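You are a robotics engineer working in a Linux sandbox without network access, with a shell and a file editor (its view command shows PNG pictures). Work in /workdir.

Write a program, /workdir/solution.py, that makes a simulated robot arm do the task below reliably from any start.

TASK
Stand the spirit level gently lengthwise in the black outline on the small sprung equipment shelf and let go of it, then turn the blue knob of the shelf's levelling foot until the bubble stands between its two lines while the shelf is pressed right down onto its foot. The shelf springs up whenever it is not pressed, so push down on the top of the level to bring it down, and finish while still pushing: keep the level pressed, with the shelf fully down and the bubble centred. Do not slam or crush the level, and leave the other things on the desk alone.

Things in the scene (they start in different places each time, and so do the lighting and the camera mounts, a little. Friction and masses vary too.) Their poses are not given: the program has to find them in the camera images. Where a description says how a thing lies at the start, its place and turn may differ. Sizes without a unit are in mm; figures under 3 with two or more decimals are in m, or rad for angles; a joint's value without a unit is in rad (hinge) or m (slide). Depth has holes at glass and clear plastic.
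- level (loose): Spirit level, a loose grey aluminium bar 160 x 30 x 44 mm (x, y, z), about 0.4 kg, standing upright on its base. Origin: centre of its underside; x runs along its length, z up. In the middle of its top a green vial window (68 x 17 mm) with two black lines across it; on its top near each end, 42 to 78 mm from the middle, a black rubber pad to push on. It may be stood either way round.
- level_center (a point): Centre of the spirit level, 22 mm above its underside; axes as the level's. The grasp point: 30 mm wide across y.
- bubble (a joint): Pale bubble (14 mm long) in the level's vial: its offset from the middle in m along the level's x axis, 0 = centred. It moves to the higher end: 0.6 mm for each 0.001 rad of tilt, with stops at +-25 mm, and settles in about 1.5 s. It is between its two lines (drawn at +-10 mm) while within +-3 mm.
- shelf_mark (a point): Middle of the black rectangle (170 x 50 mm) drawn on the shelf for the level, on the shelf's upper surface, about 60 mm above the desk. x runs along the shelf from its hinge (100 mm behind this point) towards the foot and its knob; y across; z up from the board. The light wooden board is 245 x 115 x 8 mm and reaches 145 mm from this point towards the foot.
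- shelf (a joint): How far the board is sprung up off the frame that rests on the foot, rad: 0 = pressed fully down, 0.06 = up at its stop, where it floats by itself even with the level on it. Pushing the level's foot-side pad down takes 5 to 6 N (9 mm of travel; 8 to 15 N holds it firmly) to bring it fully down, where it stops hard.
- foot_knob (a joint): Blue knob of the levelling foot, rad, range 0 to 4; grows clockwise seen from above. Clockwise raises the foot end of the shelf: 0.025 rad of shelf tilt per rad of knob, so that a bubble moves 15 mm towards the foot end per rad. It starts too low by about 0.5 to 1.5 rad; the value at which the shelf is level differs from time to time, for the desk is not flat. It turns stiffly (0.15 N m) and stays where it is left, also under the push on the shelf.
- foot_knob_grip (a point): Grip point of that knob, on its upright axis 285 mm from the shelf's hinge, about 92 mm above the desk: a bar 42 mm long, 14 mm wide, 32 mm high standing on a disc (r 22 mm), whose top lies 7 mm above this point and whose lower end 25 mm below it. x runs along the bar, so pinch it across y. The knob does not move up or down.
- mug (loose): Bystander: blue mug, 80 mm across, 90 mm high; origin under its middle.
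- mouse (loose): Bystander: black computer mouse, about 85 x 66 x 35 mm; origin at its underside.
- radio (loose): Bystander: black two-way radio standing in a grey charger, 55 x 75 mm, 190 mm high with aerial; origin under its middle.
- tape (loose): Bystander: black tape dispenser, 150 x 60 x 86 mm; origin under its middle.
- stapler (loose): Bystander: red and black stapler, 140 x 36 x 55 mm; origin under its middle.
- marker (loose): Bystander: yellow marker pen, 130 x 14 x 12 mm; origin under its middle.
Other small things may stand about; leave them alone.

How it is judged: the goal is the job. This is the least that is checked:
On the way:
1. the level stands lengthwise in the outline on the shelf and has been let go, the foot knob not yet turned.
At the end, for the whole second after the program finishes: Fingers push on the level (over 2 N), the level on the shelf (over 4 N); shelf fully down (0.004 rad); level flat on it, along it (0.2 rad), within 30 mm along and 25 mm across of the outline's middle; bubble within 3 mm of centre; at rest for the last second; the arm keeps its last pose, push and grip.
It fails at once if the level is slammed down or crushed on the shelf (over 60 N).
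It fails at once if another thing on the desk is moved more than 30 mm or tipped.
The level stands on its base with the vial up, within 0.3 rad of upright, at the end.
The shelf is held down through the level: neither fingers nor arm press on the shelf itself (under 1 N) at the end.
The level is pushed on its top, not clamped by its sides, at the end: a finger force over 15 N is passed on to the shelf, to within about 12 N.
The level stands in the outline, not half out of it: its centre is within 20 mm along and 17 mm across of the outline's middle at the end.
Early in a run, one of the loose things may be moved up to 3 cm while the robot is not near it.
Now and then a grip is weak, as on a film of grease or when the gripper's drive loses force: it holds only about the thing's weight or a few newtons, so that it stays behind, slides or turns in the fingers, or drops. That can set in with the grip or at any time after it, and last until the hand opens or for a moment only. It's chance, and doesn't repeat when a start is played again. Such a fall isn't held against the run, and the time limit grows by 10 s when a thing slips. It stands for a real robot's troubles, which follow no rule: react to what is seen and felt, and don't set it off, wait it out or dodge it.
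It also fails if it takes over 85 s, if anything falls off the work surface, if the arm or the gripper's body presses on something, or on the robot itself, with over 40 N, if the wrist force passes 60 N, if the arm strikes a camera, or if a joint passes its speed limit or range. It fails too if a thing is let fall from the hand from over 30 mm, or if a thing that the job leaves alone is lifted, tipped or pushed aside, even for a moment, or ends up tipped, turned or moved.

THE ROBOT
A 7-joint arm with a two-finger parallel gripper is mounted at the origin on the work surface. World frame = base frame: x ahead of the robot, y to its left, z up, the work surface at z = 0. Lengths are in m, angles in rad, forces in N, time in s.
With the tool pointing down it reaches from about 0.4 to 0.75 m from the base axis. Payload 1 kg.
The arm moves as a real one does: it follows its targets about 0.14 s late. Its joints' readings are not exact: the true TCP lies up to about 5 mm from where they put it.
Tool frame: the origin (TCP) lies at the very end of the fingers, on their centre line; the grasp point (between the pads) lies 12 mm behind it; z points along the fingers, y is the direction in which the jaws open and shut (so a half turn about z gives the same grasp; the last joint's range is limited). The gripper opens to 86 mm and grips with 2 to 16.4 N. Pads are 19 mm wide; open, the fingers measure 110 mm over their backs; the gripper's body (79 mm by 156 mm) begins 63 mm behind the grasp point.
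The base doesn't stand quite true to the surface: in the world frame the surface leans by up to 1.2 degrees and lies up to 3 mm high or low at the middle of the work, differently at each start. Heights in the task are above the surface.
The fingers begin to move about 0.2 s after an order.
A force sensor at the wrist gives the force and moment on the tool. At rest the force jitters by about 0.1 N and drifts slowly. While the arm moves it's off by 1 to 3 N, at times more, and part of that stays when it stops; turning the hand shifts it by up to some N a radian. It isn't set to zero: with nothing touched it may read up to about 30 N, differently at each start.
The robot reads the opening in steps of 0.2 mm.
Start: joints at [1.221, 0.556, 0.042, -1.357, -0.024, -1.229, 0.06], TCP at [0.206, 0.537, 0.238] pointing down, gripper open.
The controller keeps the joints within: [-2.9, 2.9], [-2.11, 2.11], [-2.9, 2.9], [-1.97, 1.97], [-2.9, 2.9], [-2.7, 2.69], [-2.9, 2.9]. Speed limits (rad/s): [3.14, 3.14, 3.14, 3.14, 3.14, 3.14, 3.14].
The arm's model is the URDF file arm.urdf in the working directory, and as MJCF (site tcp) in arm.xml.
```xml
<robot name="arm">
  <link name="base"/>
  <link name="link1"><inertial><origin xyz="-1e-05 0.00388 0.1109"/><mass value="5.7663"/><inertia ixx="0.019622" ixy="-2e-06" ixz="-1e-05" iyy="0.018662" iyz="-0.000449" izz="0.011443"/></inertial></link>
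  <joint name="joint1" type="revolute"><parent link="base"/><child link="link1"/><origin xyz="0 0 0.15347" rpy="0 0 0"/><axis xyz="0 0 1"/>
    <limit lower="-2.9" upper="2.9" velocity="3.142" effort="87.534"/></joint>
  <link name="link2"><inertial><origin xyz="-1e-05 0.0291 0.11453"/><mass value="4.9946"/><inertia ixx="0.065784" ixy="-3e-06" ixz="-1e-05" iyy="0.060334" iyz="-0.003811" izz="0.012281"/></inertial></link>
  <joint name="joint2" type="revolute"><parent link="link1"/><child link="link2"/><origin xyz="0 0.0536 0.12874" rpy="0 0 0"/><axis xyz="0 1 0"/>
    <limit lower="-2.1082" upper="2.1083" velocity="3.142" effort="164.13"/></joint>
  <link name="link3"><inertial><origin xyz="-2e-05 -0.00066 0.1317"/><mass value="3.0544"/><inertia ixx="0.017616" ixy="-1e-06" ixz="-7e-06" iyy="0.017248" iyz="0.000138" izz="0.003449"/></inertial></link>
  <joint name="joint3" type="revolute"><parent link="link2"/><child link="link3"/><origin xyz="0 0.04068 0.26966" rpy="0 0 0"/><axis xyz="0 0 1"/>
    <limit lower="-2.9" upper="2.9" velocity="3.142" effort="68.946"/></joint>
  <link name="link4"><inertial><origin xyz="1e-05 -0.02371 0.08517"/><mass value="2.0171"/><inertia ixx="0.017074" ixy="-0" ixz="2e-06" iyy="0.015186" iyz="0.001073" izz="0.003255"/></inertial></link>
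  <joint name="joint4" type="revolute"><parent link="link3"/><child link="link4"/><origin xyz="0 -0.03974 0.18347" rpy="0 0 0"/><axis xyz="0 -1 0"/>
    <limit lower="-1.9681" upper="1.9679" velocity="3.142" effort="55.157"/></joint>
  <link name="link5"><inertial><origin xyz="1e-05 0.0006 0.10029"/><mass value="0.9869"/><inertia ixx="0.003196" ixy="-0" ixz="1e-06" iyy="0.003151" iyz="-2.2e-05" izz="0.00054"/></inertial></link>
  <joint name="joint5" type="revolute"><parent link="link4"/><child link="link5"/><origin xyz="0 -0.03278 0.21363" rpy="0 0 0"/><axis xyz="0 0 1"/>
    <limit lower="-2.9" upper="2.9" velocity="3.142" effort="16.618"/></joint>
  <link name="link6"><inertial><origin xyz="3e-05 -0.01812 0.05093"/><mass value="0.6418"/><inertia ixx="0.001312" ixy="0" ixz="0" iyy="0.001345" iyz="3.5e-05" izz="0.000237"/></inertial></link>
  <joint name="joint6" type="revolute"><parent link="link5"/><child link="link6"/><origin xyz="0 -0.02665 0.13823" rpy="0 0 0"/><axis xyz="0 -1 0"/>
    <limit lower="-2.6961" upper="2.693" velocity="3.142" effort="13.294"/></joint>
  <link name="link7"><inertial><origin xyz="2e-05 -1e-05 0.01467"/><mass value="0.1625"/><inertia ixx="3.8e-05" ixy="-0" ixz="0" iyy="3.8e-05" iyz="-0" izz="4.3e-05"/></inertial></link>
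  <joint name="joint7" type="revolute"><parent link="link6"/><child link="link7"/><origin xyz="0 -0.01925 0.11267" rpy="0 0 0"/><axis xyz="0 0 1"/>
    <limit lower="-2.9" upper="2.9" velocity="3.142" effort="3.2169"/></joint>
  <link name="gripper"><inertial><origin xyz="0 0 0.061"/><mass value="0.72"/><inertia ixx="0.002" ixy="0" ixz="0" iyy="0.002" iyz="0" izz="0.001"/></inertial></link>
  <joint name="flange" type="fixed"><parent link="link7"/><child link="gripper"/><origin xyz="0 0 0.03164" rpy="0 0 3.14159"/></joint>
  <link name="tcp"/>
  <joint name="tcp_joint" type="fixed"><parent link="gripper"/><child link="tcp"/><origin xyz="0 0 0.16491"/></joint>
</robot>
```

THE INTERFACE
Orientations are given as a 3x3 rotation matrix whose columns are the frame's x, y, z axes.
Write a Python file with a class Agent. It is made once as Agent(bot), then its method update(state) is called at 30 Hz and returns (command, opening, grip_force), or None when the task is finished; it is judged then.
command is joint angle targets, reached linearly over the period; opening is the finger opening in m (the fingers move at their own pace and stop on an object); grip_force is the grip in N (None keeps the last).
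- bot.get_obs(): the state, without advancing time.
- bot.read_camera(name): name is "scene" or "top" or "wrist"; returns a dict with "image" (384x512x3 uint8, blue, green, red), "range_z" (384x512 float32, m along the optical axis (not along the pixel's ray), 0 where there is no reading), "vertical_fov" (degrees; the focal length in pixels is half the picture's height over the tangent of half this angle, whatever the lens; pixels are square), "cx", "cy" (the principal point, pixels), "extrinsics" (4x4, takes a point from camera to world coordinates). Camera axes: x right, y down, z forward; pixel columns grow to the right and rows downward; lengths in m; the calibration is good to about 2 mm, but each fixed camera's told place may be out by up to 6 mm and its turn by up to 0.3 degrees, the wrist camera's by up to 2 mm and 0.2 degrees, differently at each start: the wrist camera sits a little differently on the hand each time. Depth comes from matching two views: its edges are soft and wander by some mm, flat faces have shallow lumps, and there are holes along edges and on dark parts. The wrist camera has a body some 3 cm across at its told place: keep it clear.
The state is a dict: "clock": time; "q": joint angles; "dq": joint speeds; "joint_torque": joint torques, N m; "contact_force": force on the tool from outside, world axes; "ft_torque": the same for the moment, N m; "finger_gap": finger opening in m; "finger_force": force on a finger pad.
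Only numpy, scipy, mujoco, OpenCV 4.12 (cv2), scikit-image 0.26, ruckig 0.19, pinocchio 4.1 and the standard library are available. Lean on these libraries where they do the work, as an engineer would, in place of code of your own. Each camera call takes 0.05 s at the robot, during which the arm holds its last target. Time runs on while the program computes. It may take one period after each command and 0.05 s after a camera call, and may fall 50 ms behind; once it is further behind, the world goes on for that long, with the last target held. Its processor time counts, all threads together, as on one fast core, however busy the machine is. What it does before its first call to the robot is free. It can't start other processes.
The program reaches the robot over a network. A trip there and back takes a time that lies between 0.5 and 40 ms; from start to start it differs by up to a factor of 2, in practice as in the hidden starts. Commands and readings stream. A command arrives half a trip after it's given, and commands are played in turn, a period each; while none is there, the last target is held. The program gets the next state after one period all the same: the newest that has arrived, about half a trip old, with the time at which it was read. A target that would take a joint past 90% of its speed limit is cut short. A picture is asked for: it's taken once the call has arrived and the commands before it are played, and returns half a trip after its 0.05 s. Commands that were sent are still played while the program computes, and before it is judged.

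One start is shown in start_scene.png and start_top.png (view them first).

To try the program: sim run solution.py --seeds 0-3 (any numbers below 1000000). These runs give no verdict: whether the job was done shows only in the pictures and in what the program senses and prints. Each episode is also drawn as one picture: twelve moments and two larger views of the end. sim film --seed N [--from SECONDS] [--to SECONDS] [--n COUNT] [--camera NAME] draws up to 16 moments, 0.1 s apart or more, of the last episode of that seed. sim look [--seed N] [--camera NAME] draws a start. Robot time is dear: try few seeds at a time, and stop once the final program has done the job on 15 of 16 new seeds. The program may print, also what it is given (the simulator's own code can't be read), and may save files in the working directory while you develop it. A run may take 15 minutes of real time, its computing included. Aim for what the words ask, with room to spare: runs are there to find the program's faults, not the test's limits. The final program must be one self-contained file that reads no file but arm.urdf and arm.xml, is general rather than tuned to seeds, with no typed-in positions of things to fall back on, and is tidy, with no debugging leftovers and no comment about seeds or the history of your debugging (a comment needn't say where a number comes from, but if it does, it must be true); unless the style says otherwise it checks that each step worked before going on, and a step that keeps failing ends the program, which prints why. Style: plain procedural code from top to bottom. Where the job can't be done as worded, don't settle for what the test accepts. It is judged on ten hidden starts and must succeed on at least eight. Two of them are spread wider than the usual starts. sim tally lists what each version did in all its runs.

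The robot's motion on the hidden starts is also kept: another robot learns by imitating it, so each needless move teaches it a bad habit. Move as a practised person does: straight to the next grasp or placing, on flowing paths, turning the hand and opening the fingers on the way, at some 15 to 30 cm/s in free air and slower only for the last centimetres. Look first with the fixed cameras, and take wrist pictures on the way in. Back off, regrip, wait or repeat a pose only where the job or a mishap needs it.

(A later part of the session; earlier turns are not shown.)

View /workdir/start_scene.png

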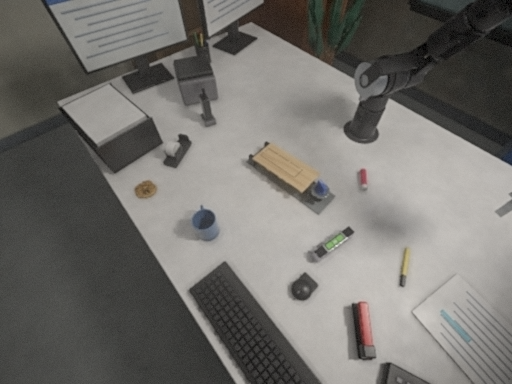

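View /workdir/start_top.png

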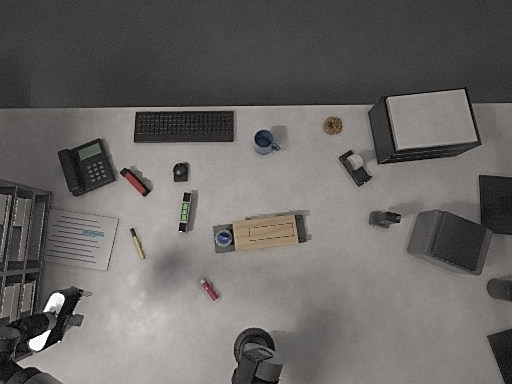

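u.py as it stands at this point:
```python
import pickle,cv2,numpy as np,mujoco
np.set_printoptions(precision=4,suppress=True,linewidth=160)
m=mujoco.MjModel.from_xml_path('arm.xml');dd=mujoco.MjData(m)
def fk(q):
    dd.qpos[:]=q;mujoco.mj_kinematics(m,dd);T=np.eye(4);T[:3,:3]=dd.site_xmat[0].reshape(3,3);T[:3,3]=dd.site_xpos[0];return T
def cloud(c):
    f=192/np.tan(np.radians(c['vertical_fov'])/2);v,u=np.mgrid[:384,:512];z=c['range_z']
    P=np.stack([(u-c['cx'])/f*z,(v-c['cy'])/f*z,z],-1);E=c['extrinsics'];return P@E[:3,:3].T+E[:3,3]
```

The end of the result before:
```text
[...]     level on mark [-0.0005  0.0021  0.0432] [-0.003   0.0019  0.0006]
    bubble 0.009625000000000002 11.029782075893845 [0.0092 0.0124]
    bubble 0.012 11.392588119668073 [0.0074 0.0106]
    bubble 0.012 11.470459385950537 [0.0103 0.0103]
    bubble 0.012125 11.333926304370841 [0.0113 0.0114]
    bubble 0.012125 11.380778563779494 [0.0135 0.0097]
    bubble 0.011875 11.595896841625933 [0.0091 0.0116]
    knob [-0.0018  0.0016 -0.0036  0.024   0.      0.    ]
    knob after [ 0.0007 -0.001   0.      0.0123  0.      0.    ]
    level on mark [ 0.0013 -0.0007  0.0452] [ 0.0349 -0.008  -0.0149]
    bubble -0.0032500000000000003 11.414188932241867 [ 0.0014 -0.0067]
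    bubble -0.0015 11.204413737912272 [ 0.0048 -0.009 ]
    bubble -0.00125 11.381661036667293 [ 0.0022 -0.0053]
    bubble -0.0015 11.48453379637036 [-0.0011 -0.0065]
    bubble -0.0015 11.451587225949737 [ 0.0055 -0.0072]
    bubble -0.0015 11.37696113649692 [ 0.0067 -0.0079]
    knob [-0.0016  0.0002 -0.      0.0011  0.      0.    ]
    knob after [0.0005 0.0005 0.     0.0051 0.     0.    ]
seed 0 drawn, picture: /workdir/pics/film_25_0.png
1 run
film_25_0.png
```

```bash
cd /workdir; cat > pv.py <<'E'
from u import *
import sys,solution as S
import matplotlib
E
python3 -c "import matplotlib; print(matplotlib.__version__)"
cat > pv.py <<'E'
from u import *
import sys
L=pickle.load(open(f'd/seed{sys.argv[1]}.pkl','rb'))
idx=[int(a) for a in sys.argv[2:]] or range(len(L['pics']))
ims=[]
for i in idx:
    k,n,d=L['pics'][i];im=d['image'].copy();cv2.putText(im,f"{i} t={L['st'][k-1]['clock']:.1f}",(5,20),0,.6,(0,255,255),2);ims.append(im)
while len(ims)%3: ims.append(ims[0]*0)
cv2.imwrite('d/p.png',np.vstack([np.hstack(ims[i:i+3]) for i in range(0,len(ims),3)]))
E
cat > tr.py <<'E'
from u import *
import sys
L=pickle.load(open(f'd/seed{sys.argv[1]}.pkl','rb'));a,b,n=float(sys.argv[2]),float(sys.argv[3]),int(sys.argv[4])
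f0=L['st'][0]['contact_force'];pk={p[0]-1 for p in L['pics']}
for i,(s,(c,p)) in enumerate(zip(L['st'],L['cmd'])):
    if a<=s['clock']<=b and c and (i%n==0 or i in pk or i-1 in pk):
        T=fk(s['q']);print(f"{s['clock']:.2f}{'*' if i in pk else ' '}",(p[:3]*1e3).round(1),f"{p[3]:.2f}",((T[:3,3]-p[:3])*1e3).round(1),(s['contact_force']-f0).round(1),f"tz {s['ft_torque'][2]-L['st'][0]['ft_torque'][2]:.2f} o {c[1]*1e3:.0f} g {s['finger_gap']*1e3:.1f} f {s['finger_force']:.1f}")
E
python3 pv.py 0 1 2 3 4 5 10 11 12 13 14 19 20; python3 tr.py 0 0 23 4
```

View /workdir/d/p.png

View /workdir/pics/film_25_0.png

```text
0.00* [205.1 537.1 238.2] 1.20 [-0.  0.  0.] [0. 0. 0.] tz 0.00 o 62 g 85.5 f 0.0
0.10  [205.3 537.  238.1] 1.20 [-0.3  0.3  0.1] [-0.1 -0.1  0.1] tz 0.01 o 62 g 85.5 f 0.0
0.20  [208.7 534.5 236.7] 1.18 [-3.8  2.9  1.7] [-0.5  0.  -0.3] tz -0.00 o 62 g 85.5 f 0.0
0.33  [223.7 523.7 230.5] 1.07 [-17.9  12.9   8.6] [-1.2 -0.1  0.1] tz 0.00 o 62 g 82.6 f 0.0
0.47  [249.  505.4 220.1] 0.88 [-34.2  28.2  16.9] [-1.   0.6  0.6] tz 0.01 o 62 g 64.9 f 0.0
0.60  [276.7 485.4 208.6] 0.68 [-41.2  32.8  17.2] [-1.  -0.1 -0.1] tz 0.02 o 62 g 62.2 f 0.0
0.73  [304.4 465.4 197.2] 0.48 [-40.9  33.5  18.2] [-0.6 -0.6 -0.1] tz 0.03 o 62 g 62.0 f 0.0
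0.87  [332.  445.4 185.8] 0.28 [-40.6  33.7  20.2] [ 0.2 -0.8 -0.7] tz 0.05 o 62 g 62.0 f 0.0
1.00  [359.7 425.4 174.4] 0.08 [-39.6  34.5  23.5] [ 0.9 -0.2 -0.4] tz 0.08 o 62 g 62.0 f 0.0
1.13  [387.4 405.4 162.9] -0.12 [-39.5  34.5  23.3] [ 1.3 -0.1 -0.3] tz 0.12 o 62 g 62.0 f 0.0
1.27  [414.9 385.5 151.6] -0.32 [-38.9  34.6  23.2] [ 0.5 -0.8 -0.2] tz 0.15 o 62 g 62.0 f 0.0
1.40  [437.4 369.3 142.3] -0.49 [-34.2  30.1  20.3] [ 1.1  0.1 -0.3] tz 0.18 o 62 g 62.0 f 0.0
1.53  [448.2 361.5 137.8] -0.57 [-21.4  16.7  12.2] [ 0.6 -1.4 -0.9] tz 0.21 o 62 g 62.0 f 0.0
1.57* [449.1 360.8 137.4] -0.57 [-17.   13.6  10.5] [ 0.9 -2.  -0.3] tz 0.21 o 62 g 62.0 f 0.0
1.68  [449.7 360.3 136.9] -0.58 [-6.   5.5  6.3] [ 1.3 -2.4 -0.3] tz 0.23 o 62 g 62.0 f 0.0
1.74  [451.1 358.6 134.2] -0.58 [-4.7  5.1  7.7] [ 1.4 -2.1 -0.1] tz 0.22 o 62 g 62.0 f 0.0
1.88  [456.3 352.1 118. ] -0.58 [-7.4 11.  20.9] [ 0.4 -1.6  0.1] tz 0.23 o 62 g 62.0 f 0.0
2.01  [458.6 349.5  97.4] -0.58 [-1.4 10.2 31.7] [ 1.6 -1.6  1.1] tz 0.24 o 62 g 62.0 f 0.0
2.14  [458.5 349.7  77.4] -0.58 [ 0.7  1.5 29.3] [ 0.6 -1.9 -0.2] tz 0.23 o 62 g 62.0 f 0.0
2.27  [458.5 350.   57.4] -0.58 [ 1.5  1.2 29.2] [ 1.2 -1.3  0.4] tz 0.24 o 62 g 62.0 f 0.0
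2.41  [458.5 350.2  37.4] -0.58 [ 1.8  0.7 29.1] [ 1.4 -2.  -0.2] tz 0.23 o 62 g 62.0 f 0.0
2.54  [458.5 350.5  19.8] -0.58 [ 1.8  1.  26.5] [-0.  -1.9  0.1] tz 0.24 o 62 g 62.0 f 0.0
2.67  [458.5 350.5  14.2] -0.58 [ 0.9 -0.  12.5] [ 1.1 -1.6 -0.7] tz 0.24 o 0 g 62.0 f 0.0
2.81  [458.5 350.5  14.1] -0.58 [-0.1 -0.6  1.6] [ 0.9 -1.9 -0.6] tz 0.23 o 0 g 62.0 f 0.0
2.94  [458.5 350.5  14.1] -0.58 [0.9 0.  0.7] [ 1.4 -1.7  0. ] tz 0.24 o 0 g 49.4 f 0.0
3.08  [458.5 350.5  14.2] -0.58 [ 0.7 -0.2  0.5] [ 1.3 -1.7  0.4] tz 0.24 o 0 g 29.9 f 16.4
3.21  [458.5 350.5  19. ] -0.58 [ 0.7 -0.2 -4.3] [ 1.2 -1.8  0.3] tz 0.23 o 0 g 29.9 f 16.4
3.34  [458.5 350.5  38.4] -0.58 [  0.6  -0.2 -23.8] [ 2.3 -1.4 -1.4] tz 0.23 o 0 g 29.9 f 16.3
3.48  [458.5 350.5  71.4] -0.58 [ -6.2  -5.1 -49.2] [-0.6 -2.8 -6.1] tz 0.24 o 0 g 29.9 f 16.3
3.61  [458.5 350.5 106.5] -0.58 [ -4.5  -3.8 -54.8] [ 0.8 -1.5 -5.4] tz 0.23 o 0 g 29.9 f 16.3
3.74  [459.  348.1 131.6] -0.59 [ -4.6  -0.7 -45.2] [ 0.5 -2.3 -3.6] tz 0.24 o 0 g 29.9 f 16.3
3.88  [462.4 333.  140.8] -0.63 [ -6.8  14.4 -24. ] [ 1.8 -1.4 -2.5] tz 0.24 o 0 g 29.9 f 16.3
4.01  [468.9 303.4 141. ] -0.73 [-12.8  38.4  -7.4] [-1.  -0.3 -3.6] tz 0.24 o 0 g 29.9 f 16.3
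4.14  [476.7 268.3 140.6] -0.83 [-10.3  48.9   0.3] [ 0.8 -2.9 -3.3] tz 0.26 o 0 g 29.9 f 16.3
4.28  [484.4 233.2 140.1] -0.94 [-11.3  49.5   0. ] [ 0.9 -2.  -2.9] tz 0.27 o 0 g 29.9 f 16.3
4.41  [492.2 198.  139.6] -1.05 [-10.8  49.5   0.6] [-0.  -1.1 -3.4] tz 0.29 o 0 g 29.9 f 16.3
4.54  [500.  162.9 139.2] -1.16 [-10.9  49.5   0.7] [ 1.1 -1.2 -4.2] tz 0.30 o 0 g 29.9 f 16.3
4.67  [507.8 127.7 138.7] -1.27 [-10.9  49.4   0.8] [ 0.5 -3.3 -3.7] tz 0.31 o 0 g 29.9 f 16.3
4.81  [515.5  92.6 138.2] -1.38 [-11.   49.5   0.9] [ 0.1 -3.2 -3.9] tz 0.31 o 0 g 29.9 f 16.3
4.94  [523.3  57.4 137.8] -1.49 [-10.9  49.6   0.9] [ 1.1 -2.2 -3. ] tz 0.33 o 0 g 29.9 f 16.3
5.01* [527.2  39.9 137.5] -1.54 [-11.5  49.4   1.2] [ 1.1 -3.  -3.5] tz 0.33 o 0 g 29.9 f 16.3
5.12  [529.1  31.1 137.4] -1.57 [-9.1 27.2  2. ] [-1.7 -4.  -4.6] tz 0.33 o 0 g 29.9 f 16.3
5.16  [531.1  22.3 137.3] -1.60 [-9.3 28.5  2.7] [-0.5 -6.4 -4.8] tz 0.34 o 0 g 29.9 f 16.3
5.29  [538.5 -11.4 136.9] -1.70 [-12.2  49.6   2.9] [ 0.1  1.  -4.3] tz 0.35 o 0 g 29.9 f 16.3
5.42  [543.2 -33.8 135.5] -1.77 [-9.5 33.3  4.1] [-0.4 -4.2 -4. ] tz 0.34 o 0 g 29.9 f 16.3
5.56  [542.4 -41.6 124.7] -1.81 [-2.8 15.8 13.7] [-0.  -2.8 -2.6] tz 0.34 o 0 g 29.9 f 16.3
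5.69  [538.4 -42.7 107.2] -1.83 [ 3.1  1.5 24.9] [-1.5 -3.9 -2.7] tz 0.34 o 0 g 29.9 f 16.3
5.83  [536.  -43.1  96.8] -1.85 [ 6.9  0.4 20.6] [ 0.2 -3.2 -3.1] tz 0.34 o 0 g 29.9 f 16.3
5.92* [535.8 -43.2  95.8] -1.85 [ 2.3 -0.3  9.1] [-0.4 -2.8 -3.7] tz 0.35 o 0 g 29.9 f 16.3
6.04  [535.8 -43.2  95.5] -1.85 [ 0.8 -0.6  2.9] [-0.5 -2.6 -4. ] tz 0.35 o 0 g 29.9 f 16.3
6.17  [536.1 -42.8  91.5] -1.85 [ 0.8 -1.1  5.7] [-0.6 -2.7 -3.3] tz 0.35 o 0 g 29.9 f 16.3
6.31  [536.4 -42.5  86.8] -1.85 [ 0.6 -0.6  7.3] [-0.9 -2.7 -3.5] tz 0.35 o 0 g 29.9 f 16.3
6.44  [536.7 -42.1  82.2] -1.85 [-0.3 -0.9  6.7] [-0.8 -2.6 -3.8] tz 0.34 o 0 g 29.9 f 16.3
6.58  [536.9 -41.7  77.6] -1.85 [-0.3 -1.   6.6] [-0.8 -2.7 -3.6] tz 0.35 o 0 g 29.9 f 16.3
6.71  [537.2 -41.4  73.2] -1.85 [-0.4 -1.4  6.3] [-0.3 -2.5 -3.5] tz 0.35 o 0 g 29.9 f 16.3
6.84  [537.2 -41.3  72.6] -1.85 [-0.2 -1.5  2.3] [-0.4 -2.7 -3.7] tz 0.34 o 50 g 29.9 f 16.3
6.97  [537.2 -41.3  72.6] -1.85 [ 0.9 -1.9  1.7] [-1.6 -2.2  3.7] tz 0.34 o 50 g 29.9 f 16.3
7.11  [537.2 -41.3  72.6] -1.85 [ 1.4 -1.8  1.2] [-0.5 -2.7  0.1] tz 0.35 o 50 g 33.0 f 0.0
7.24  [537.2 -41.4  75.1] -1.85 [ 0.3 -0.7 -2.5] [-0.1 -2.5 -0.4] tz 0.35 o 50 g 48.2 f 0.0
7.38  [537.1 -42.1  89.4] -1.85 [  0.2   0.3 -16.9] [ 0.4 -2.7 -0.3] tz 0.34 o 50 g 49.9 f 0.0
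7.51  [537.  -43.1 109.3] -1.85 [ -6.    2.2 -32.7] [-1.5 -2.3 -1.8] tz 0.34 o 50 g 50.1 f 0.0
7.64  [536.9 -43.8 124.4] -1.85 [ -1.7   3.4 -26.3] [-0.3 -2.9 -0.1] tz 0.34 o 0 g 50.1 f 0.0
7.78  [538.1 -39.4 128.1] -1.85 [ -2.2  -1.2 -11.3] [-0.8 -2.3  0.1] tz 0.34 o 0 g 50.1 f 0.0
7.91  [542.8 -21.9 130.3] -1.85 [ -5.6 -19.3  -4.4] [-0.6 -2.7  0.3] tz 0.34 o 0 g 47.0 f 0.0
8.04  [548.5  -0.5 133.1] -1.85 [ -8.8 -30.6  -4.5] [-0.9 -3.2 -0.8] tz 0.35 o 0 g 26.0 f 0.0
8.18  [551.7  11.4 134.6] -1.85 [ -5.  -20.4  -0.9] [-1.  -2.1 -0. ] tz 0.34 o 0 g 3.9 f 0.0
8.31  [552.1  12.7 134.8] -1.85 [-0.2 -4.2  2.5] [-0.4 -2.3  0.3] tz 0.35 o 0 g 0.4 f 0.0
8.34* [552.1  12.7 134.8] -1.85 [ 0.1 -1.8  2.3] [-0.5 -2.3  0.7] tz 0.35 o 0 g 0.4 f 0.0
8.46  [552.1  12.7 134.7] -1.85 [-0.1  0.1  1.1] [-0.6 -2.6 -0.1] tz 0.35 o 0 g 0.4 f 0.0
8.53  [552.2  12.7 133.8] -1.85 [-0.1 -0.1  1.7] [-0.6 -2.8 -0.2] tz 0.34 o 0 g 0.4 f 0.0
8.66  [552.7  12.9 129.2] -1.85 [-0.6 -0.4  5.5] [-0.6 -3.1 -0.2] tz 0.34 o 0 g 0.4 f 0.0
8.79  [553.2  13.1 124.6] -1.85 [-0.4 -0.4  6.9] [-0.2 -2.7 -0.1] tz 0.34 o 0 g 0.4 f 0.0
8.93  [553.7  13.3 120. ] -1.85 [ 0.8 -0.   7.4] [-0.8 -2.9  0.3] tz 0.35 o 0 g 0.4 f 0.0
9.06  [554.2  13.5 115.3] -1.85 [1.7 0.2 7.8] [-0.9 -2.9  0.2] tz 0.35 o 0 g 0.4 f 0.0
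9.19  [554.6  13.7 112. ] -1.85 [0.5 0.3 5.7] [-0.5 -3.3  0.1] tz 0.35 o 0 g 0.4 f 0.0
9.32  [554.6  13.9 111.2] -1.85 [0.2 0.4 2. ] [-0.3 -2.5 -0.2] tz 0.35 o 0 g 0.4 f 0.0
9.46  [554.7  14.1 110.4] -1.85 [0.2 0.2 1.2] [-0.5 -2.8  0. ] tz 0.35 o 0 g 0.4 f 0.0
9.59  [554.8  14.3 109.6] -1.85 [0.3 0.  1.5] [-0.6 -2.9  1.2] tz 0.35 o 0 g 0.4 f 0.6
9.72  [554.8  14.5 108.9] -1.85 [ 0.4 -0.1  1.9] [-1.3 -3.   2.6] tz 0.36 o 0 g 0.4 f 1.4
9.86  [554.9  14.8 108.1] -1.85 [0.4 0.1 1.6] [-1.2 -2.8  3. ] tz 0.36 o 0 g 0.4 f 1.5
9.99  [554.9  15.  107.3] -1.85 [0.4 0.2 1.4] [-1.1 -2.5  3.3] tz 0.35 o 0 g 0.4 f 1.6
10.12  [555.   15.2 106.6] -1.85 [0.4 0.3 1.4] [-0.7 -2.   3.5] tz 0.36 o 0 g 0.4 f 1.8
10.26  [555.   15.4 105.8] -1.85 [0.4 0.4 1.3] [-0.9 -2.   3.8] tz 0.35 o 0 g 0.4 f 1.9
10.39  [555.1  15.6 105. ] -1.85 [0.4 0.5 1.3] [-0.6 -1.8  3.8] tz 0.35 o 0 g 0.4 f 2.0
10.53  [555.2  15.8 104.3] -1.85 [0.4 0.6 1.3] [-0.6 -1.6  4.4] tz 0.35 o 0 g 0.4 f 2.2
10.66  [555.2  16.  103.5] -1.85 [0.4 0.6 1.3] [-0.1 -1.7  4.9] tz 0.36 o 0 g 0.4 f 2.3
10.79  [555.3  16.3 102.7] -1.85 [0.4 0.7 1.3] [-0.7 -1.4  5.2] tz 0.35 o 0 g 0.4 f 2.5
10.93  [555.3  16.5 102. ] -1.85 [0.4 0.7 1.3] [-0.4 -1.   5.1] tz 0.36 o 0 g 0.4 f 2.6
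11.06  [555.4  16.7 101.2] -1.85 [0.4 0.8 1.3] [-0.2 -1.1  5.4] tz 0.35 o 0 g 0.4 f 2.7
11.19  [555.5  16.9 100.4] -1.85 [0.4 0.8 1.4] [-0.7 -0.8  5.5] tz 0.34 o 0 g 0.4 f 2.8
11.32  [555.5  17.1  99.7] -1.85 [0.5 0.8 1.5] [-1.2 -1.   6.6] tz 0.35 o 0 g 0.4 f 3.4
11.46  [555.6  17.3  98.9] -1.85 [0.6 0.5 2.2] [-1.1 -0.7  8.7] tz 0.35 o 0 g 0.4 f 4.4
11.59  [555.6  17.3  98.9] -1.85 [0.8 0.5 2.1] [-1.8 -0.5 10.9] tz 0.35 o 0 g 0.4 f 5.4
11.72  [555.6  17.3  98.9] -1.85 [0.9 0.5 2.1] [-2.  -0.6 11.4] tz 0.35 o 0 g 0.4 f 5.7
11.79* [555.6  17.3  98.9] -1.85 [0.9 0.5 2.1] [-1.8 -0.6 11. ] tz 0.35 o 0 g 0.4 f 5.7
11.91  [555.6  17.3  98.9] -1.85 [0.9 0.5 2.1] [-2.1 -0.7 11.5] tz 0.34 o 0 g 0.4 f 5.7
11.94  [555.6  17.3  98.9] -1.85 [0.9 0.5 2.1] [-2.  -0.4 11.3] tz 0.35 o 0 g 0.4 f 5.7
12.07  [555.6  17.3  98.9] -1.85 [0.9 0.5 2.1] [-2.  -0.5 11.3] tz 0.34 o 0 g 0.4 f 5.7
12.18* [555.6  17.3  98.9] -1.85 [0.9 0.5 2.1] [-2.  -0.8 11.3] tz 0.34 o 0 g 0.4 f 5.7
12.28  [555.6  17.3  98.9] -1.85 [0.9 0.5 2.1] [-1.9 -0.7 11.3] tz 0.35 o 0 g 0.4 f 5.7
12.42  [555.6  17.3  98.9] -1.85 [0.9 0.5 2.1] [-2.1 -0.6 11.1] tz 0.34 o 0 g 0.4 f 5.7
12.55* [555.6  17.3  98.9] -1.85 [0.9 0.5 2.1] [-2.  -0.7 11.4] tz 0.35 o 0 g 0.4 f 5.7
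12.66  [555.6  17.3  98.9] -1.85 [0.9 0.5 2.1] [-1.7 -0.4 11.6] tz 0.35 o 0 g 0.4 f 5.7
12.76  [555.6  17.3  98.9] -1.85 [0.9 0.5 2.1] [-2.  -0.7 11.4] tz 0.35 o 0 g 0.4 f 5.7
12.89  [555.6  17.3  98.9] -1.85 [0.9 0.5 2.1] [-2.  -0.6 11.4] tz 0.35 o 0 g 0.4 f 5.7
12.93* [555.6  17.3  98.9] -1.85 [0.9 0.5 2.1] [-2.  -0.5 11.3] tz 0.34 o 0 g 0.4 f 5.7
13.04  [555.6  17.3  98.9] -1.85 [0.9 0.5 2.1] [-2.  -0.5 11.5] tz 0.35 o 0 g 0.4 f 5.7
13.11  [555.6  17.3  98.9] -1.85 [0.9 0.5 2.1] [-1.9 -0.5 11.2] tz 0.35 o 0 g 0.4 f 5.7
13.24  [555.6  17.3  98.9] -1.85 [0.9 0.5 2.1] [-2.  -0.6 11.4] tz 0.34 o 0 g 0.4 f 5.7
13.31* [555.6  17.3  98.9] -1.85 [0.9 0.5 2.1] [-1.9 -0.5 11.3] tz 0.34 o 0 g 0.4 f 5.7
13.43  [555.6  17.3  98.9] -1.85 [0.9 0.5 2.1] [-2.  -0.6 11.3] tz 0.34 o 0 g 0.4 f 5.7
13.46  [555.6  17.3  98.9] -1.85 [0.9 0.5 2.1] [-2.  -0.6 11.2] tz 0.35 o 0 g 0.4 f 5.7
13.59  [555.6  17.3  98.9] -1.85 [0.9 0.5 2.1] [-2.  -0.6 11.3] tz 0.35 o 0 g 0.4 f 5.7
13.69* [555.6  17.3  98.9] -1.85 [0.9 0.5 2. ] [-1.8 -0.4 11.5] tz 0.34 o 0 g 0.4 f 5.7
13.81  [555.6  17.3  99.2] -1.85 [0.9 0.5 1.8] [-2.2 -0.5 11.3] tz 0.34 o 0 g 0.4 f 5.7
13.94  [555.6  17.2 106.9] -1.85 [ 0.9  0.6 -5.9] [-2.1 -0.6 11.4] tz 0.35 o 0 g 0.4 f 5.7
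14.07  [555.6  17.  122.7] -1.85 [  0.1   0.9 -21.7] [ 0.5 -0.4  9.2] tz 0.35 o 0 g 0.4 f 4.7
14.21  [555.7  17.2 133. ] -1.84 [ -5.2  -1.4 -24.5] [ 0.1 -3.7  1.7] tz 0.33 o 40 g 0.4 f 1.1
14.34  [556.6  20.6 134.3] -1.77 [ -4.4  -3.6 -10.3] [-0.5 -2.1  0.4] tz 0.34 o 40 g 0.4 f 0.0
14.47  [558.7  28.7 135.1] -1.59 [ -4.1 -11.8  -3.7] [-0.4 -3.3  0.3] tz 0.35 o 40 g 13.0 f 0.0
14.61  [561.5  39.3 136.1] -1.35 [ -5.9 -15.7  -3.2] [-0.4 -3.3  0.1] tz 0.35 o 40 g 35.2 f 0.0
14.74  [564.4  50.1 137.2] -1.11 [ -5.4 -16.9  -0.9] [-0.2 -3.2 -0.4] tz 0.34 o 40 g 39.8 f 0.0
14.88  [567.2  60.9 138.3] -0.87 [ -4.6 -16.8   1.1] [ 0.5 -3.4 -0.7] tz 0.32 o 40 g 40.0 f 0.0
15.01  [570.   71.6 139.3] -0.63 [ -5.  -16.8   0.8] [ 0.1 -3.1 -0.4] tz 0.31 o 40 g 40.0 f 0.0
15.14  [572.8  82.4 140.4] -0.39 [ -5.  -16.8   0.8] [-0.2 -1.8 -0.2] tz 0.26 o 40 g 40.0 f 0.0
15.28  [575.7  93.1 141.5] -0.15 [ -5.  -16.8   0.7] [ 1.2 -1.9 -0.4] tz 0.22 o 40 g 40.0 f 0.0
15.41  [578.5 103.9 142.6] 0.09 [ -5.  -16.8   0.7] [ 1.1 -2.2  0.9] tz 0.19 o 40 g 40.0 f 0.0
15.54  [581.3 114.6 143.6] 0.33 [ -5.  -16.7   0.6] [ 0.6 -1.7 -0. ] tz 0.15 o 40 g 40.0 f 0.0
15.68  [584.1 125.1 144.7] 0.56 [ -5.  -16.4   0.6] [ 1.9 -1.  -0.2] tz 0.11 o 40 g 40.0 f 0.0
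15.81  [586.  132.5 145.4] 0.73 [ -4.1 -13.1   0.9] [ 0.7 -0.6  0.3] tz 0.08 o 40 g 40.0 f 0.0
15.94  [586.8 135.3 145.7] 0.79 [-2.6 -6.7  1.4] [ 0.8  0.1 -0.2] tz 0.06 o 40 g 40.0 f 0.0
15.97* [586.8 135.4 145.7] 0.79 [-2.2 -5.2  1.5] [ 0.5  0.4 -0.3] tz 0.05 o 40 g 40.0 f 0.0
16.08  [586.8 135.5 145.5] 0.80 [-1.3 -2.   1.9] [ 0.9 -0.2 -0.2] tz 0.04 o 40 g 40.0 f 0.0
16.15  [586.3 135.9 143.7] 0.80 [-0.8 -1.8  3.8] [ 0.3 -0.1 -0.3] tz 0.03 o 40 g 40.0 f 0.0
16.28  [585.1 137.  130.1] 0.82 [ 0.8 -2.8 16.3] [ 0.1 -0.4  0. ] tz 0.03 o 40 g 40.0 f 0.0
16.42  [585.  137.4 110.3] 0.82 [ 4.6 -0.7 29.5] [ 0.6 -0.7  1.4] tz 0.03 o 40 g 40.0 f 0.0
16.55  [584.9 137.7  91.5] 0.82 [ 1.3 -0.6 27.6] [-0.2  0.2 -0.2] tz 0.02 o 40 g 40.0 f 0.0
16.68  [584.9 137.8  83.4] 0.82 [ 0.7 -0.8 15.7] [-0.3  0.1 -0.1] tz 0.04 o 0 g 40.0 f 0.0
16.82  [584.9 137.8  83.1] 0.82 [-0.5 -0.9  2.6] [ 0.5  0.  -0.5] tz 0.03 o 0 g 40.0 f 0.0
16.95  [584.9 137.8  83.1] 0.82 [ 0.5 -0.7  0.7] [ 0.5 -0.5 -0. ] tz 0.04 o 0 g 32.5 f 0.0
17.08  [584.9 137.8  83.1] 0.82 [-0.4  0.5  0.6] [-1.2  1.3  0.2] tz -0.03 o 0 g 14.0 f 16.4
17.22  [584.9 137.8  83.1] 0.79 [-0.4  0.5  0.6] [-1.3  0.8  2.7] tz -0.05 o 0 g 14.0 f 16.4
17.35  [584.9 137.8  83.1] 0.67 [-0.4  0.5  0.6] [-1.6  0.2  2.4] tz 0.21 o 0 g 14.0 f 16.4
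17.48  [584.9 137.8  83.1] 0.54 [-0.3  0.4  0.6] [-1.2  0.4  2. ] tz 0.24 o 0 g 14.0 f 16.4
17.62  [584.9 137.8  83.1] 0.41 [-0.2  0.2  0.6] [-0.9  0.5  2.1] tz 0.25 o 0 g 14.0 f 16.4
17.75  [584.9 137.8  83.1] 0.27 [-0.1  0.1  0.6] [-1.  -0.2  2. ] tz 0.27 o 0 g 14.0 f 16.4
17.88  [584.9 137.8  83.1] 0.14 [ 0.  -0.1  0.6] [-0.5 -0.4  1.9] tz 0.28 o 0 g 14.0 f 16.4
18.02  [584.9 137.8  83.1] 0.04 [ 0.1 -0.3  0.6] [-1.2 -0.8  1.6] tz 0.30 o 0 g 14.0 f 16.4
18.15  [584.9 137.8  83.1] 0.03 [ 0.1 -0.5  0.6] [-0.8 -1.5  1.6] tz 0.31 o 0 g 14.0 f 16.4
18.28  [584.9 137.8  83.1] 0.03 [ 0.1 -0.6  0.6] [-0.1 -1.6  1.6] tz 0.32 o 35 g 14.0 f 16.4
18.42  [584.9 137.8  83.1] 0.03 [ 0.1 -0.6  0.6] [-0.7 -1.7  2.4] tz 0.32 o 35 g 14.0 f 16.4
18.55  [584.9 137.8  83.4] 0.03 [ 0.5 -0.1 -0.5] [ 0.4 -0.8  0.2] tz 0.14 o 35 g 26.6 f 0.0
18.68  [584.9 137.7  91.2] 0.03 [ 0.5 -0.1 -8.4] [ 0.4 -0.9 -0. ] tz 0.13 o 35 g 34.4 f 0.0
18.82  [585.  137.4 109.8] 0.03 [ -2.7  -0.4 -27. ] [ 1.  -0.2 -0.5] tz 0.13 o 35 g 35.0 f 0.0
18.95  [585.  137.2 129.4] 0.03 [ -4.6  -0.7 -33.5] [ 1.  -0.6 -1.2] tz 0.13 o 35 g 35.0 f 0.0
19.05* [585.  137.  139.4] 0.03 [ -1.2   0.6 -24.9] [ 1.1 -1.2  0.2] tz 0.13 o 0 g 35.0 f 0.0
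19.16  [584.9 136.9 140.9] 0.02 [ -0.1   0.8 -10.3] [ 0.2 -1.2  0.9] tz 0.14 o 0 g 35.0 f 0.0
19.29  [584.1 133.4 141.8] -0.03 [ 0.1  4.5 -4. ] [ 0.4 -1.1 -0.6] tz 0.14 o 0 g 35.0 f 0.0
19.43  [581.6 123.1 141.1] -0.18 [ 2.9 12.6  0. ] [ 0.9 -0.6 -0.4] tz 0.14 o 0 g 27.6 f 0.0
19.56  [577.8 107.8 140.1] -0.41 [ 7.3 20.5  3.3] [ 1.5 -1.2  0.1] tz 0.17 o 0 g 5.6 f 0.0
19.69  [573.9  91.9 139.1] -0.65 [ 7.7 22.8  3.3] [ 0.8 -1.6 -1. ] tz 0.20 o 0 g 0.4 f 0.0
19.82  [570.   76.  138.1] -0.89 [ 8.1 22.7  3.6] [ 0.5 -2.  -0.6] tz 0.23 o 0 g 0.4 f 0.0
19.96  [566.1  60.1 137. ] -1.13 [ 8.1 22.6  3.7] [ 0.9 -2.3  0.7] tz 0.28 o 0 g 0.4 f 0.0
20.09  [562.2  44.2 136. ] -1.37 [ 8.2 22.5  3.7] [ 1.3 -2.9 -0.5] tz 0.30 o 0 g 0.4 f 0.0
20.23  [558.4  28.6 135. ] -1.61 [ 8.2 22.1  3.8] [-0.5 -2.3 -0.3] tz 0.33 o 0 g 0.4 f 0.0
20.36  [555.6  17.3 134.2] -1.78 [ 7.1 17.5  3.6] [-0.8 -2.9 -0.6] tz 0.34 o 0 g 0.4 f 0.0
20.49  [554.6  12.9 134. ] -1.85 [4.9 8.  3.1] [-1.3 -3.  -0.4] tz 0.34 o 0 g 0.4 f 0.0
20.62* [554.5  12.6 133.9] -1.85 [3.2 0.9 2.6] [-0.3 -3.1 -0.7] tz 0.35 o 0 g 0.4 f 0.0
20.74  [554.5  12.6 133.9] -1.85 [ 2.7 -0.6  2.3] [-0.7 -2.7 -0.3] tz 0.35 o 0 g 0.4 f 0.0
20.84  [553.9  12.7 132. ] -1.85 [ 2.  -0.2  3.3] [-0.5 -2.8 -0.1] tz 0.35 o 0 g 0.4 f 0.0
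20.98  [552.7  12.8 127.5] -1.84 [2.6 0.1 6.7] [-0.2 -2.7 -0.2] tz 0.35 o 0 g 0.4 f 0.0
21.11  [551.4  12.9 123. ] -1.83 [ 2.7 -1.8  9. ] [-0.2 -2.9  0.3] tz 0.35 o 0 g 0.4 f 0.0
21.24  [550.2  13.  118.5] -1.82 [ 3.2 -1.3  9.9] [ 0.1 -2.7  0.4] tz 0.35 o 0 g 0.4 f 0.0
21.38  [549.2  13.1 115. ] -1.81 [ 1.9 -0.8  6.9] [-0.6 -2.7  0.2] tz 0.35 o 0 g 0.4 f 0.0
21.51  [549.2  13.4 114.1] -1.81 [ 0.3 -0.1  2.7] [-0.7 -2.3 -0.5] tz 0.36 o 0 g 0.4 f 0.0
21.64  [549.3  13.6 113.3] -1.81 [ 0.1 -0.2  1.4] [-0.4 -2.5 -0.3] tz 0.35 o 0 g 0.4 f 0.0
21.77  [549.3  13.8 112.6] -1.81 [ 0.3 -0.4  1.7] [-0.7 -2.7  1.6] tz 0.36 o 0 g 0.4 f 0.8
21.91  [549.4  14.  111.8] -1.81 [ 0.3 -0.4  1.9] [-1.  -2.8  3.2] tz 0.36 o 0 g 0.4 f 1.4
22.04  [549.4  14.2 111. ] -1.81 [ 0.4 -0.2  1.6] [-1.1 -2.4  3.2] tz 0.35 o 0 g 0.4 f 1.6
22.18  [549.5  14.4 110.3] -1.81 [ 0.4 -0.   1.5] [-1.  -2.3  3.5] tz 0.35 o 0 g 0.4 f 1.7
22.31  [549.5  14.7 109.5] -1.81 [0.4 0.1 1.4] [-0.7 -2.   3.6] tz 0.36 o 0 g 0.4 f 1.8
22.44  [549.6  14.9 108.7] -1.81 [0.4 0.2 1.3] [-0.6 -1.6  4. ] tz 0.36 o 0 g 0.4 f 2.0
22.57  [549.6  15.1 108. ] -1.81 [0.4 0.3 1.3] [-0.7 -1.4  4.4] tz 0.35 o 0 g 0.4 f 2.1
22.71  [549.7  15.3 107.2] -1.81 [0.4 0.3 1.3] [-0.2 -1.3  4.4] tz 0.36 o 0 g 0.4 f 2.2
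22.84  [549.7  15.5 106.4] -1.81 [0.4 0.4 1.3] [-0.2 -0.9  4.8] tz 0.35 o 0 g 0.4 f 2.4
22.98  [549.8  15.8 105.7] -1.81 [0.4 0.5 1.3] [-0.3 -0.7  5.2] tz 0.35 o 0 g 0.4 f 2.5
Traceback (most recent call last):
  File "<string>", line 1, in <module>
    import matplotlib; print(matplotlib.__version__)
    ^^^^^^^^^^^^^^^^^
ModuleNotFoundError: No module named 'matplotlib'
```

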